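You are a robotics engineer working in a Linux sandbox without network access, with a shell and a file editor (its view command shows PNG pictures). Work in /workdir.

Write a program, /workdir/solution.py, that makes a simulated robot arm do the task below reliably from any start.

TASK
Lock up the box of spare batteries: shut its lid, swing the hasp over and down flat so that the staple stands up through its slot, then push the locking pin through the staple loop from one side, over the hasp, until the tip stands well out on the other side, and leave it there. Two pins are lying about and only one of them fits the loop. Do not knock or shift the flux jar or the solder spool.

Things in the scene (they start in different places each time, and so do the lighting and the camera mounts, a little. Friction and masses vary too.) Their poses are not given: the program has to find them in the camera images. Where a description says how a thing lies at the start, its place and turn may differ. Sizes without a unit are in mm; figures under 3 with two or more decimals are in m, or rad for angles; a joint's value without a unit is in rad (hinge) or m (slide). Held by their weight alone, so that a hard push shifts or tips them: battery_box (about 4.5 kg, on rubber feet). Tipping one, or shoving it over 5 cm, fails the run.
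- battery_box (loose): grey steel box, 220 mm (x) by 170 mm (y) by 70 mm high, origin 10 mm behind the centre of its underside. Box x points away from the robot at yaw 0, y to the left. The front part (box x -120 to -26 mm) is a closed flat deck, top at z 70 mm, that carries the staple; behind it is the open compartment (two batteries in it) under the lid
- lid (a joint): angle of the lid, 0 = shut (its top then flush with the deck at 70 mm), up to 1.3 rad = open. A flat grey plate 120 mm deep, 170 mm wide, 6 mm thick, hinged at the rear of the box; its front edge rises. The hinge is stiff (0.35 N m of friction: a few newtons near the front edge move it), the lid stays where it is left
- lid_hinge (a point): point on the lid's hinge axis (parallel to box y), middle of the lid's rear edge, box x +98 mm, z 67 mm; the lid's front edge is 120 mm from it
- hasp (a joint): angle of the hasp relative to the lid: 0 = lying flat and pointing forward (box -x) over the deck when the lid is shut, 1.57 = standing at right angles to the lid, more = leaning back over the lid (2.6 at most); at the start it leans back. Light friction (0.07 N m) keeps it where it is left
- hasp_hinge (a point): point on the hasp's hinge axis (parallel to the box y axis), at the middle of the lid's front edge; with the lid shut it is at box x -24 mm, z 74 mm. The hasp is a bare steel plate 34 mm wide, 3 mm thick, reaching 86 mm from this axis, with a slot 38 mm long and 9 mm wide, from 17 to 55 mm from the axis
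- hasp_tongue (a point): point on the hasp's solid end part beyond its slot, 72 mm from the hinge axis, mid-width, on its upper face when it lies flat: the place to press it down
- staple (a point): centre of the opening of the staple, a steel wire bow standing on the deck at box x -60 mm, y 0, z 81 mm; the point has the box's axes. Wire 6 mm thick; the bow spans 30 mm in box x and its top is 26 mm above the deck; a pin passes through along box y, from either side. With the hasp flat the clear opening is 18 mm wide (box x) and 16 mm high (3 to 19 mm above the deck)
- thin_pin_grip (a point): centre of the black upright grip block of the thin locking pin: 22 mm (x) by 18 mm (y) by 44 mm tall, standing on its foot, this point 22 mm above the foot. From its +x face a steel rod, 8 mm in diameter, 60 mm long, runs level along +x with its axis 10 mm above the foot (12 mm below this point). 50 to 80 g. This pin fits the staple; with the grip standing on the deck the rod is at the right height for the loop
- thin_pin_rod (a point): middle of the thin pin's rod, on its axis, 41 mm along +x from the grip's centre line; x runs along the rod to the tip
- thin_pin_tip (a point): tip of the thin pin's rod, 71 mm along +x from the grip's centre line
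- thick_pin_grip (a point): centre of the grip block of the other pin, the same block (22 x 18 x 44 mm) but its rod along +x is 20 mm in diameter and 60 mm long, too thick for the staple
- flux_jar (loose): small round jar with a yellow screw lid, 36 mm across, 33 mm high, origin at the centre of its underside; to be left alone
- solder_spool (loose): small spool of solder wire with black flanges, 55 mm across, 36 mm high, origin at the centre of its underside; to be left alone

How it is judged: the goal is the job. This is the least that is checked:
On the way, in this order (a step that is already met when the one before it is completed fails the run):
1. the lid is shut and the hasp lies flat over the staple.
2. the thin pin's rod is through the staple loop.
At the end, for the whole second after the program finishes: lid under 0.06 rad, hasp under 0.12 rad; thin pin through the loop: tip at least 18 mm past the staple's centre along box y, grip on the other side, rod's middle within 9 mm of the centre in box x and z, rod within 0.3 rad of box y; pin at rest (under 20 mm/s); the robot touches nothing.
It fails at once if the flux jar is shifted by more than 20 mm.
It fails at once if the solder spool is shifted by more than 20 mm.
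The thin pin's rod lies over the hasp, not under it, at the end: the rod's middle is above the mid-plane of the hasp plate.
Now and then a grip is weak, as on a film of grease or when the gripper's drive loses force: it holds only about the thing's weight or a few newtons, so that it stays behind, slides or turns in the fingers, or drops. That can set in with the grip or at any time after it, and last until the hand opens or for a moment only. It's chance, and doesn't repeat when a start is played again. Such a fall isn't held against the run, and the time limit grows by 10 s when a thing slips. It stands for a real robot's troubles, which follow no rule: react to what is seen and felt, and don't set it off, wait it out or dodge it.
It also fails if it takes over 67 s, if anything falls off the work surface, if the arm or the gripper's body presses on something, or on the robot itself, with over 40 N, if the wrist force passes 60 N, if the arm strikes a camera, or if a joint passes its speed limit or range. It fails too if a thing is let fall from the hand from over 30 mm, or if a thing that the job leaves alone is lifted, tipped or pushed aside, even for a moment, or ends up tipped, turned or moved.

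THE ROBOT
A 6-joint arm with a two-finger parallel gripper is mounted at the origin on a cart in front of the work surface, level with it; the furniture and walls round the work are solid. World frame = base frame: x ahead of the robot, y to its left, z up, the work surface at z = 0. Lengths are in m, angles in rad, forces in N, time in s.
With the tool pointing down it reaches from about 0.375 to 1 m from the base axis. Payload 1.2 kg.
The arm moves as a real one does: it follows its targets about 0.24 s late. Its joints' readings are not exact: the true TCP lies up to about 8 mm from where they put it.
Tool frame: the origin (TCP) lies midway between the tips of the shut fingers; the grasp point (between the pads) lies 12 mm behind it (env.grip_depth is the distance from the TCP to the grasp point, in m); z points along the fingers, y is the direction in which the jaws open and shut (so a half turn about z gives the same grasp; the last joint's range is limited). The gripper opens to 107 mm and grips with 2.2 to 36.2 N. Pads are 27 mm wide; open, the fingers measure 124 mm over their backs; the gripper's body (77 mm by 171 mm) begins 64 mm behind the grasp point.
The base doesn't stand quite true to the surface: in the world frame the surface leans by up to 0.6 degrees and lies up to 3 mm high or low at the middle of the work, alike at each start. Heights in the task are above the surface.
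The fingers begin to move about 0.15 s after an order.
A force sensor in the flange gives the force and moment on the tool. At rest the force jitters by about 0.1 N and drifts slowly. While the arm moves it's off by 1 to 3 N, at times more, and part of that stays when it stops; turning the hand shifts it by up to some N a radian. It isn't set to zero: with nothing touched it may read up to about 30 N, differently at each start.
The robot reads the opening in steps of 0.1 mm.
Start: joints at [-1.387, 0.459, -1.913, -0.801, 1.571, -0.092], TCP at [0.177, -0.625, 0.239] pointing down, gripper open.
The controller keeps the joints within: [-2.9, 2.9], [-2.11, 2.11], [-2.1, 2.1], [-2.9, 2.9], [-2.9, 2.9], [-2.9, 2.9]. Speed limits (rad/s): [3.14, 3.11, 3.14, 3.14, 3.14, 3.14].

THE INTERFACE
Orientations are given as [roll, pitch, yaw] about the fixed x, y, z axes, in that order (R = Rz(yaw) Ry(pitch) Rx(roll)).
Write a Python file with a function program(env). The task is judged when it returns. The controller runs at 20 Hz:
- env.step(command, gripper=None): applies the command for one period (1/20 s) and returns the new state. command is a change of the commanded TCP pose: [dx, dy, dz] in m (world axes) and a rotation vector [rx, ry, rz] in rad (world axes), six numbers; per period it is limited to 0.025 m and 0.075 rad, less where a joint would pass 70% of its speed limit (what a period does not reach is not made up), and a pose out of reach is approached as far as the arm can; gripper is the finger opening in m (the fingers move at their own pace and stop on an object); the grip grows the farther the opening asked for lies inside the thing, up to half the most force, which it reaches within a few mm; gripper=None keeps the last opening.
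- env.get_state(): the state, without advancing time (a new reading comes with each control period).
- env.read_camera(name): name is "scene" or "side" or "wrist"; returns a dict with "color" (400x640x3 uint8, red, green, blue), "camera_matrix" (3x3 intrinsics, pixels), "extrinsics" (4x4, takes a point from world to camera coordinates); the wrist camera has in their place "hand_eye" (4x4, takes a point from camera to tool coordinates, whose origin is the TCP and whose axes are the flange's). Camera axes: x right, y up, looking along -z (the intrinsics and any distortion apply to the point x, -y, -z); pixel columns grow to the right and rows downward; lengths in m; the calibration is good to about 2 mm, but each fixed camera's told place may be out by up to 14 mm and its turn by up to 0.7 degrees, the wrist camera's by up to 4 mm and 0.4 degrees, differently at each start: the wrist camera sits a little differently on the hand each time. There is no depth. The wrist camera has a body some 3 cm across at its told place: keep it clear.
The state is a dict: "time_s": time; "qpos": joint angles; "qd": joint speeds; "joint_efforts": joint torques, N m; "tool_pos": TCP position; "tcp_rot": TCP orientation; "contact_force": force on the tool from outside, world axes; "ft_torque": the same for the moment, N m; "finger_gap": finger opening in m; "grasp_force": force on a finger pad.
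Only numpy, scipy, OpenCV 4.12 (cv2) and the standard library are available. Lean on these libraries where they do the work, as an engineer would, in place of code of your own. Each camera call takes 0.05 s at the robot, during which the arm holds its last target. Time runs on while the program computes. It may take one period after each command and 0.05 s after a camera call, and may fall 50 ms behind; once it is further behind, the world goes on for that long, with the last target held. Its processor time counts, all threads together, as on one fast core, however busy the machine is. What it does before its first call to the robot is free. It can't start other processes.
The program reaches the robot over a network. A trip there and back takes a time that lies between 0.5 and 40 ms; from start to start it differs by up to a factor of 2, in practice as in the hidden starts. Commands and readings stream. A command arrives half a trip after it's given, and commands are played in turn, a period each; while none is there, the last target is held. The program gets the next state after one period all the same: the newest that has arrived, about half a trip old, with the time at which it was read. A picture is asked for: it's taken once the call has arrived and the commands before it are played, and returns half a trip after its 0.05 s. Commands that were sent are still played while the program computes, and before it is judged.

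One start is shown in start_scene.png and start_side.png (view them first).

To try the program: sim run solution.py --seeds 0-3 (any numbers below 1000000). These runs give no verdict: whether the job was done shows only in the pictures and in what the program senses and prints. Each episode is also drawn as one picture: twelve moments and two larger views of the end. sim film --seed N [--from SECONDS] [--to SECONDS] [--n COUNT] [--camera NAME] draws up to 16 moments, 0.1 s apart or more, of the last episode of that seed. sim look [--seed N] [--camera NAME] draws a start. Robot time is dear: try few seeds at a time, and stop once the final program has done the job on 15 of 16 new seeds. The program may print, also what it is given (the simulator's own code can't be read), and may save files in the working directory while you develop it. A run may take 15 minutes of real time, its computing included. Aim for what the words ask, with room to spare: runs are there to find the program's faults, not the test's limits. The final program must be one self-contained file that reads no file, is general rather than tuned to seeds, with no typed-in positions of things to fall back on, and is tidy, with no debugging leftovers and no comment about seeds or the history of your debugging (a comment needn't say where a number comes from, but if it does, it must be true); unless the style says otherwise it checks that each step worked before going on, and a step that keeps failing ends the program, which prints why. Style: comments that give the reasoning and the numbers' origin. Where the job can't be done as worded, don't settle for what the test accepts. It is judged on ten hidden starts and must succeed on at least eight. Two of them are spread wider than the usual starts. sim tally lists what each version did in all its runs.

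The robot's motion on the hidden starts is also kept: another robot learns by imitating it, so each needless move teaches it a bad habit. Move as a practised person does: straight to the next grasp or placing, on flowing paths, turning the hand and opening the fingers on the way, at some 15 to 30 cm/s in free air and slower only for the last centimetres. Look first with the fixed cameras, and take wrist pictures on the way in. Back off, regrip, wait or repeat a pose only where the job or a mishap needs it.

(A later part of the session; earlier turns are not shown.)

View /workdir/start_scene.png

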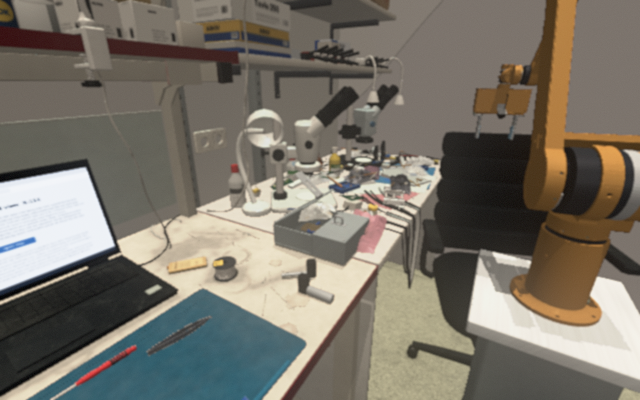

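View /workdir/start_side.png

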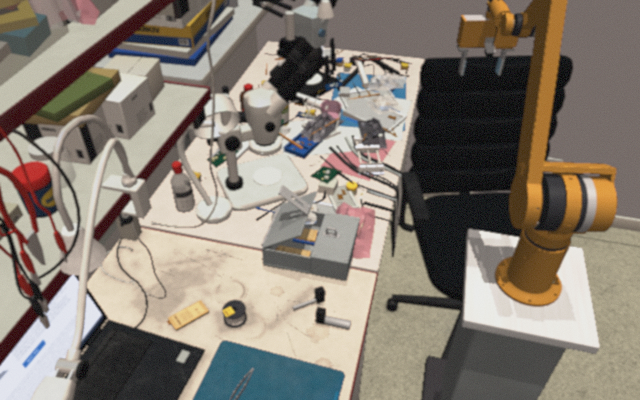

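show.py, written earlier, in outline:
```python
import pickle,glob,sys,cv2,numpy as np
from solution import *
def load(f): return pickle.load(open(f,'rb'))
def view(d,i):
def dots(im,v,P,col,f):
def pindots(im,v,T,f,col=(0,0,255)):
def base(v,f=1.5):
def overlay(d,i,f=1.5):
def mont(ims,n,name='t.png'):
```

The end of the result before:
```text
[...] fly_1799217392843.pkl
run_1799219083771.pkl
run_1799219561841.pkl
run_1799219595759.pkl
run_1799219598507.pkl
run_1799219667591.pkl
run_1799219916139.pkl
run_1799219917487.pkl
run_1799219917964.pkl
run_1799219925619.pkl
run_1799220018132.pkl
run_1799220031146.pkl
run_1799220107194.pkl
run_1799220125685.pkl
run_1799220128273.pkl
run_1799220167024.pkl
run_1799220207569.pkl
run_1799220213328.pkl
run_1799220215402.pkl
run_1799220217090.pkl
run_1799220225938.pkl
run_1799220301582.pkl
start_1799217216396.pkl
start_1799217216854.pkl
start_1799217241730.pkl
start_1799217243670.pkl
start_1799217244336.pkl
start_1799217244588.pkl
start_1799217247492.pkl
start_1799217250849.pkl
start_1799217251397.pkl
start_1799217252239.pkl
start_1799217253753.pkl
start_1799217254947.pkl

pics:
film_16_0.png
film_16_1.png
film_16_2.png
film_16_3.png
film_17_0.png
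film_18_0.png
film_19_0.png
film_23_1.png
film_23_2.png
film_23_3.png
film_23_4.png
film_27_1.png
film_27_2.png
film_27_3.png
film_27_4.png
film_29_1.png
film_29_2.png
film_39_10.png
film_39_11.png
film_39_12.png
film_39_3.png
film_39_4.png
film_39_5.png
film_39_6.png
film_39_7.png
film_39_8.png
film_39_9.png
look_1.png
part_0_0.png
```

```bash
cd /workdir && cat > ls.py <<'E'
from show import *
for f in sorted(glob.glob('data/run_*.pkl'))[-14:]:
    d=load(f);m=d['marks']
    print(f,'%.1f'%d['log'][-1][2]['time_s'],m[0][3]['box'],len(d['pics']))
    for x in m:
        if x[0] in('choose_grasp','see_held'):
            T=x[3]['grasp'][0];print('    ',x[0],'%.2f'%x[1],x[2]-1,(T[:3,3]*1e3).round(1),Rotation.from_matrix(T[:3,:3]).as_euler('xyz').round(2),x[3]['grasp'][2])
E
python ls.py; sim --help | head -30
```

```text
data/run_1799219917964.pkl 18.4 [0.5333 0.1285 0.     0.17  ] 6
data/run_1799219925619.pkl 18.0 [ 0.5272  0.0033  0.     -0.175 ] 6
data/run_1799220018132.pkl 18.9 [ 0.5272  0.0033  0.     -0.175 ] 9
     choose_grasp 5.85 2 [-0. -0.  3.] [ 3.14  0.   -1.57] 1
     see_held 13.65 5 [1.  0.5 3. ] [ 3.14  0.   -1.57] 1
     see_held 14.97 6 [1.  0.5 3. ] [ 3.14  0.   -1.57] 1
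     see_held 16.28 7 [1.7 1.2 1.5] [ 3.14  0.   -1.57] 1
data/run_1799220031146.pkl 23.0 [0.5333 0.1285 0.     0.17  ] 12
     choose_grasp 6.42 2 [-0.   0.9  3. ] [ 3.14  0.1  -1.57] 1
     choose_grasp 14.94 6 [-0. -0.  3.] [ 3.14  0.   -1.57] 1
     see_held 17.48 8 [-2.5 -0.5  3. ] [ 3.14  0.   -1.57] 1
     see_held 19.00 9 [-2.5 -0.5  3. ] [ 3.14  0.   -1.57] 1
     see_held 20.42 10 [-1.6  0.1  0.7] [ 3.14  0.   -1.57] 1
data/run_1799220107194.pkl 6.5 [ 0.5348  0.0798  0.     -0.025 ] 3
data/run_1799220125685.pkl 18.7 [ 0.525   0.0543  0.     -0.165 ] 9
     choose_grasp 6.16 2 [-0.   3.5  3.7] [ 3.14  0.4  -1.57] 1
     see_held 13.72 5 [-0.5  4.   3.9] [ 3.14  0.4  -1.57] 1
     see_held 15.03 6 [-0.5  4.   3.9] [ 3.14  0.4  -1.57] 1
     see_held 16.10 7 [-0.7  3.6  9.1] [ 3.14  0.4  -1.57] 1
data/run_1799220128273.pkl 20.2 [0.5655 0.04   0.     0.04  ] 9
     choose_grasp 6.14 2 [-4.3 -0.   4.1] [3.14 0.5  0.  ] -1
     see_held 13.84 5 [-4.8 -0.   4.3] [3.14 0.5  0.  ] -1
     see_held 16.06 6 [-5.2 -0.   4.6] [3.14 0.5  0.  ] -1
     see_held 17.68 7 [-9.9  0.8  1. ] [3.14 0.5  0.  ] -1
data/run_1799220167024.pkl 19.1 [ 0.5558  0.0588  0.     -0.09  ] 9
     choose_grasp 5.92 2 [-0. -0.  3.] [ 3.14  0.   -1.57] 1
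     see_held 13.97 5 [-1.5  0.5  3. ] [ 3.14  0.   -1.57] 1
     see_held 14.99 6 [-1.5  0.5  3. ] [ 3.14  0.   -1.57] 1
     see_held 16.40 7 [-0.6  1.8  0.3] [ 3.14  0.   -1.57] 1
data/run_1799220207569.pkl 27.6 [0.5873 0.067  0.     0.12  ] 11
     choose_grasp 6.34 2 [-0. -0.  3.] [ 3.14  0.   -1.57] 1
     choose_grasp 13.42 4 [-0. -0.  3.] [ 3.14  0.   -1.57] 1
     see_held 21.86 7 [-2.  -0.5  3. ] [ 3.14  0.   -1.57] 1
     see_held 23.62 8 [-2.  -0.5  3. ] [ 3.14  0.   -1.57] 1
     see_held 25.04 9 [-1.2  0.5  0.9] [ 3.14  0.   -1.57] 1
data/run_1799220213328.pkl 27.3 [0.6105 0.073  0.     0.145 ] 11
     choose_grasp 6.42 2 [-0.   2.7  3.4] [ 3.14  0.3  -1.57] 1
     choose_grasp 13.77 4 [-0.   1.8  3.2] [ 3.14  0.2  -1.57] 1
     see_held 21.96 7 [2.  2.8 3.4] [ 3.14  0.2  -1.57] 1
     see_held 23.37 8 [2.  2.8 3.4] [ 3.14  0.2  -1.57] 1
     see_held 24.68 9 [2.2 3.9 1.9] [ 3.14  0.2  -1.57] 1
data/run_1799220215402.pkl 19.0 [ 0.5152  0.0183  0.     -0.145 ] 9
     choose_grasp 5.86 2 [ 0.  -5.1  4.6] [3.14 0.6  1.57] -1
     see_held 12.95 5 [ 2.  -6.3  5.4] [3.14 0.6  1.57] -1
     see_held 15.07 6 [ 2.  -5.9  5.1] [3.14 0.6  1.57] -1
     see_held 16.43 7 [ 1.3 -4.6  6.5] [3.14 0.6  1.57] -1
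data/run_1799220217090.pkl 52.6 [ 0.5333  0.0018  0.     -0.09  ] 29
     choose_grasp 5.75 2 [-0. -0.  3.] [ 3.14  0.   -1.57] 1
     see_held 13.84 5 [1.5 0.5 3. ] [ 3.14  0.   -1.57] 1
     see_held 15.40 6 [2.  0.5 3. ] [ 3.14  0.   -1.57] 1
     see_held 16.52 7 [-2.9 -7.9 17.9] [ 3.14  0.06 -1.57] 1
     see_held 18.83 8 [ -3.6 -11.6  22.7] [ 3.14  0.06 -1.57] 1
     choose_grasp 22.59 10 [-0. -0.  3.] [ 3.14  0.   -1.57] 1
     see_held 24.98 12 [-2.5 -8.9 20.5] [ 3.14  0.06 -1.57] 1
     see_held 25.24 13 [-2.  -8.4 20.5] [ 3.14  0.06 -1.57] 1
     see_held 27.10 14 [ -2.4 -10.   23.4] [ 3.14  0.06 -1.57] 1
     choose_grasp 30.66 16 [-0. -0.  3.] [ 3.14  0.   -1.57] 1
     see_held 32.88 18 [-2.  -6.3 16.8] [ 3.14  0.03 -1.57] 1
     see_held 33.13 19 [-2.  -6.3 16.8] [ 3.14  0.03 -1.57] 1
     see_held 34.89 20 [-2.4 -8.4 19.4] [ 3.14  0.06 -1.57] 1
     see_held 37.56 21 [-2.5 -8.8 20.3] [ 3.14  0.06 -1.57] 1
     see_held 40.38 22 [-2.3 -8.1 19. ] [ 3.14  0.06 -1.57] 1
     choose_grasp 43.83 22 [-0. -0.  3.] [ 3.14  0.   -1.57] 1
     see_held 45.90 24 [ -2.8 -10.1  22.4] [ 3.14  0.06 -1.57] 1
     see_held 46.16 25 [ -2.8 -10.6  22.4] [ 3.14  0.06 -1.57] 1
     see_held 48.12 26 [-2.3 -8.2 19.5] [ 3.14  0.03 -1.57] 1
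     see_held 49.99 27 [-2.1 -8.5 21. ] [ 3.14  0.03 -1.57] 1
data/run_1799220225938.pkl 6.0 [ 0.609   0.0333  0.     -0.19  ] 3
data/run_1799220301582.pkl 35.6 [ 0.5235  0.1293  0.     -0.11  ] 15
     choose_grasp 6.24 2 [-0.   4.3  4.1] [ 3.14  0.5  -1.57] 1
     see_held 14.03 5 [1.5 2.1 2.9] [ 3.14  0.5  -1.57] 1
     choose_grasp 19.50 6 [-0.   3.5  3.7] [ 3.14  0.4  -1.57] 1
     choose_grasp 25.35 8 [-0.   3.5  3.7] [ 3.14  0.4  -1.57] 1
     see_held 27.93 10 [1.5 1.7 2.9] [ 3.14  0.4  -1.57] 1
     see_held 29.08 11 [ 1.6  6.3 24.4] [ 3.14  0.04 -1.57] 1
     see_held 30.94 12 [ 1.   1.7 16.4] [ 3.14  0.04 -1.57] 1
     see_held 33.10 13 [1.  4.4 8.7] [ 3.14  0.04 -1.57] 1
usage: sim [-h] {run,look,film,tally} ...

positional arguments:
  {run,look,film,tally}

options:
  -h, --help            show this help message and exit
```

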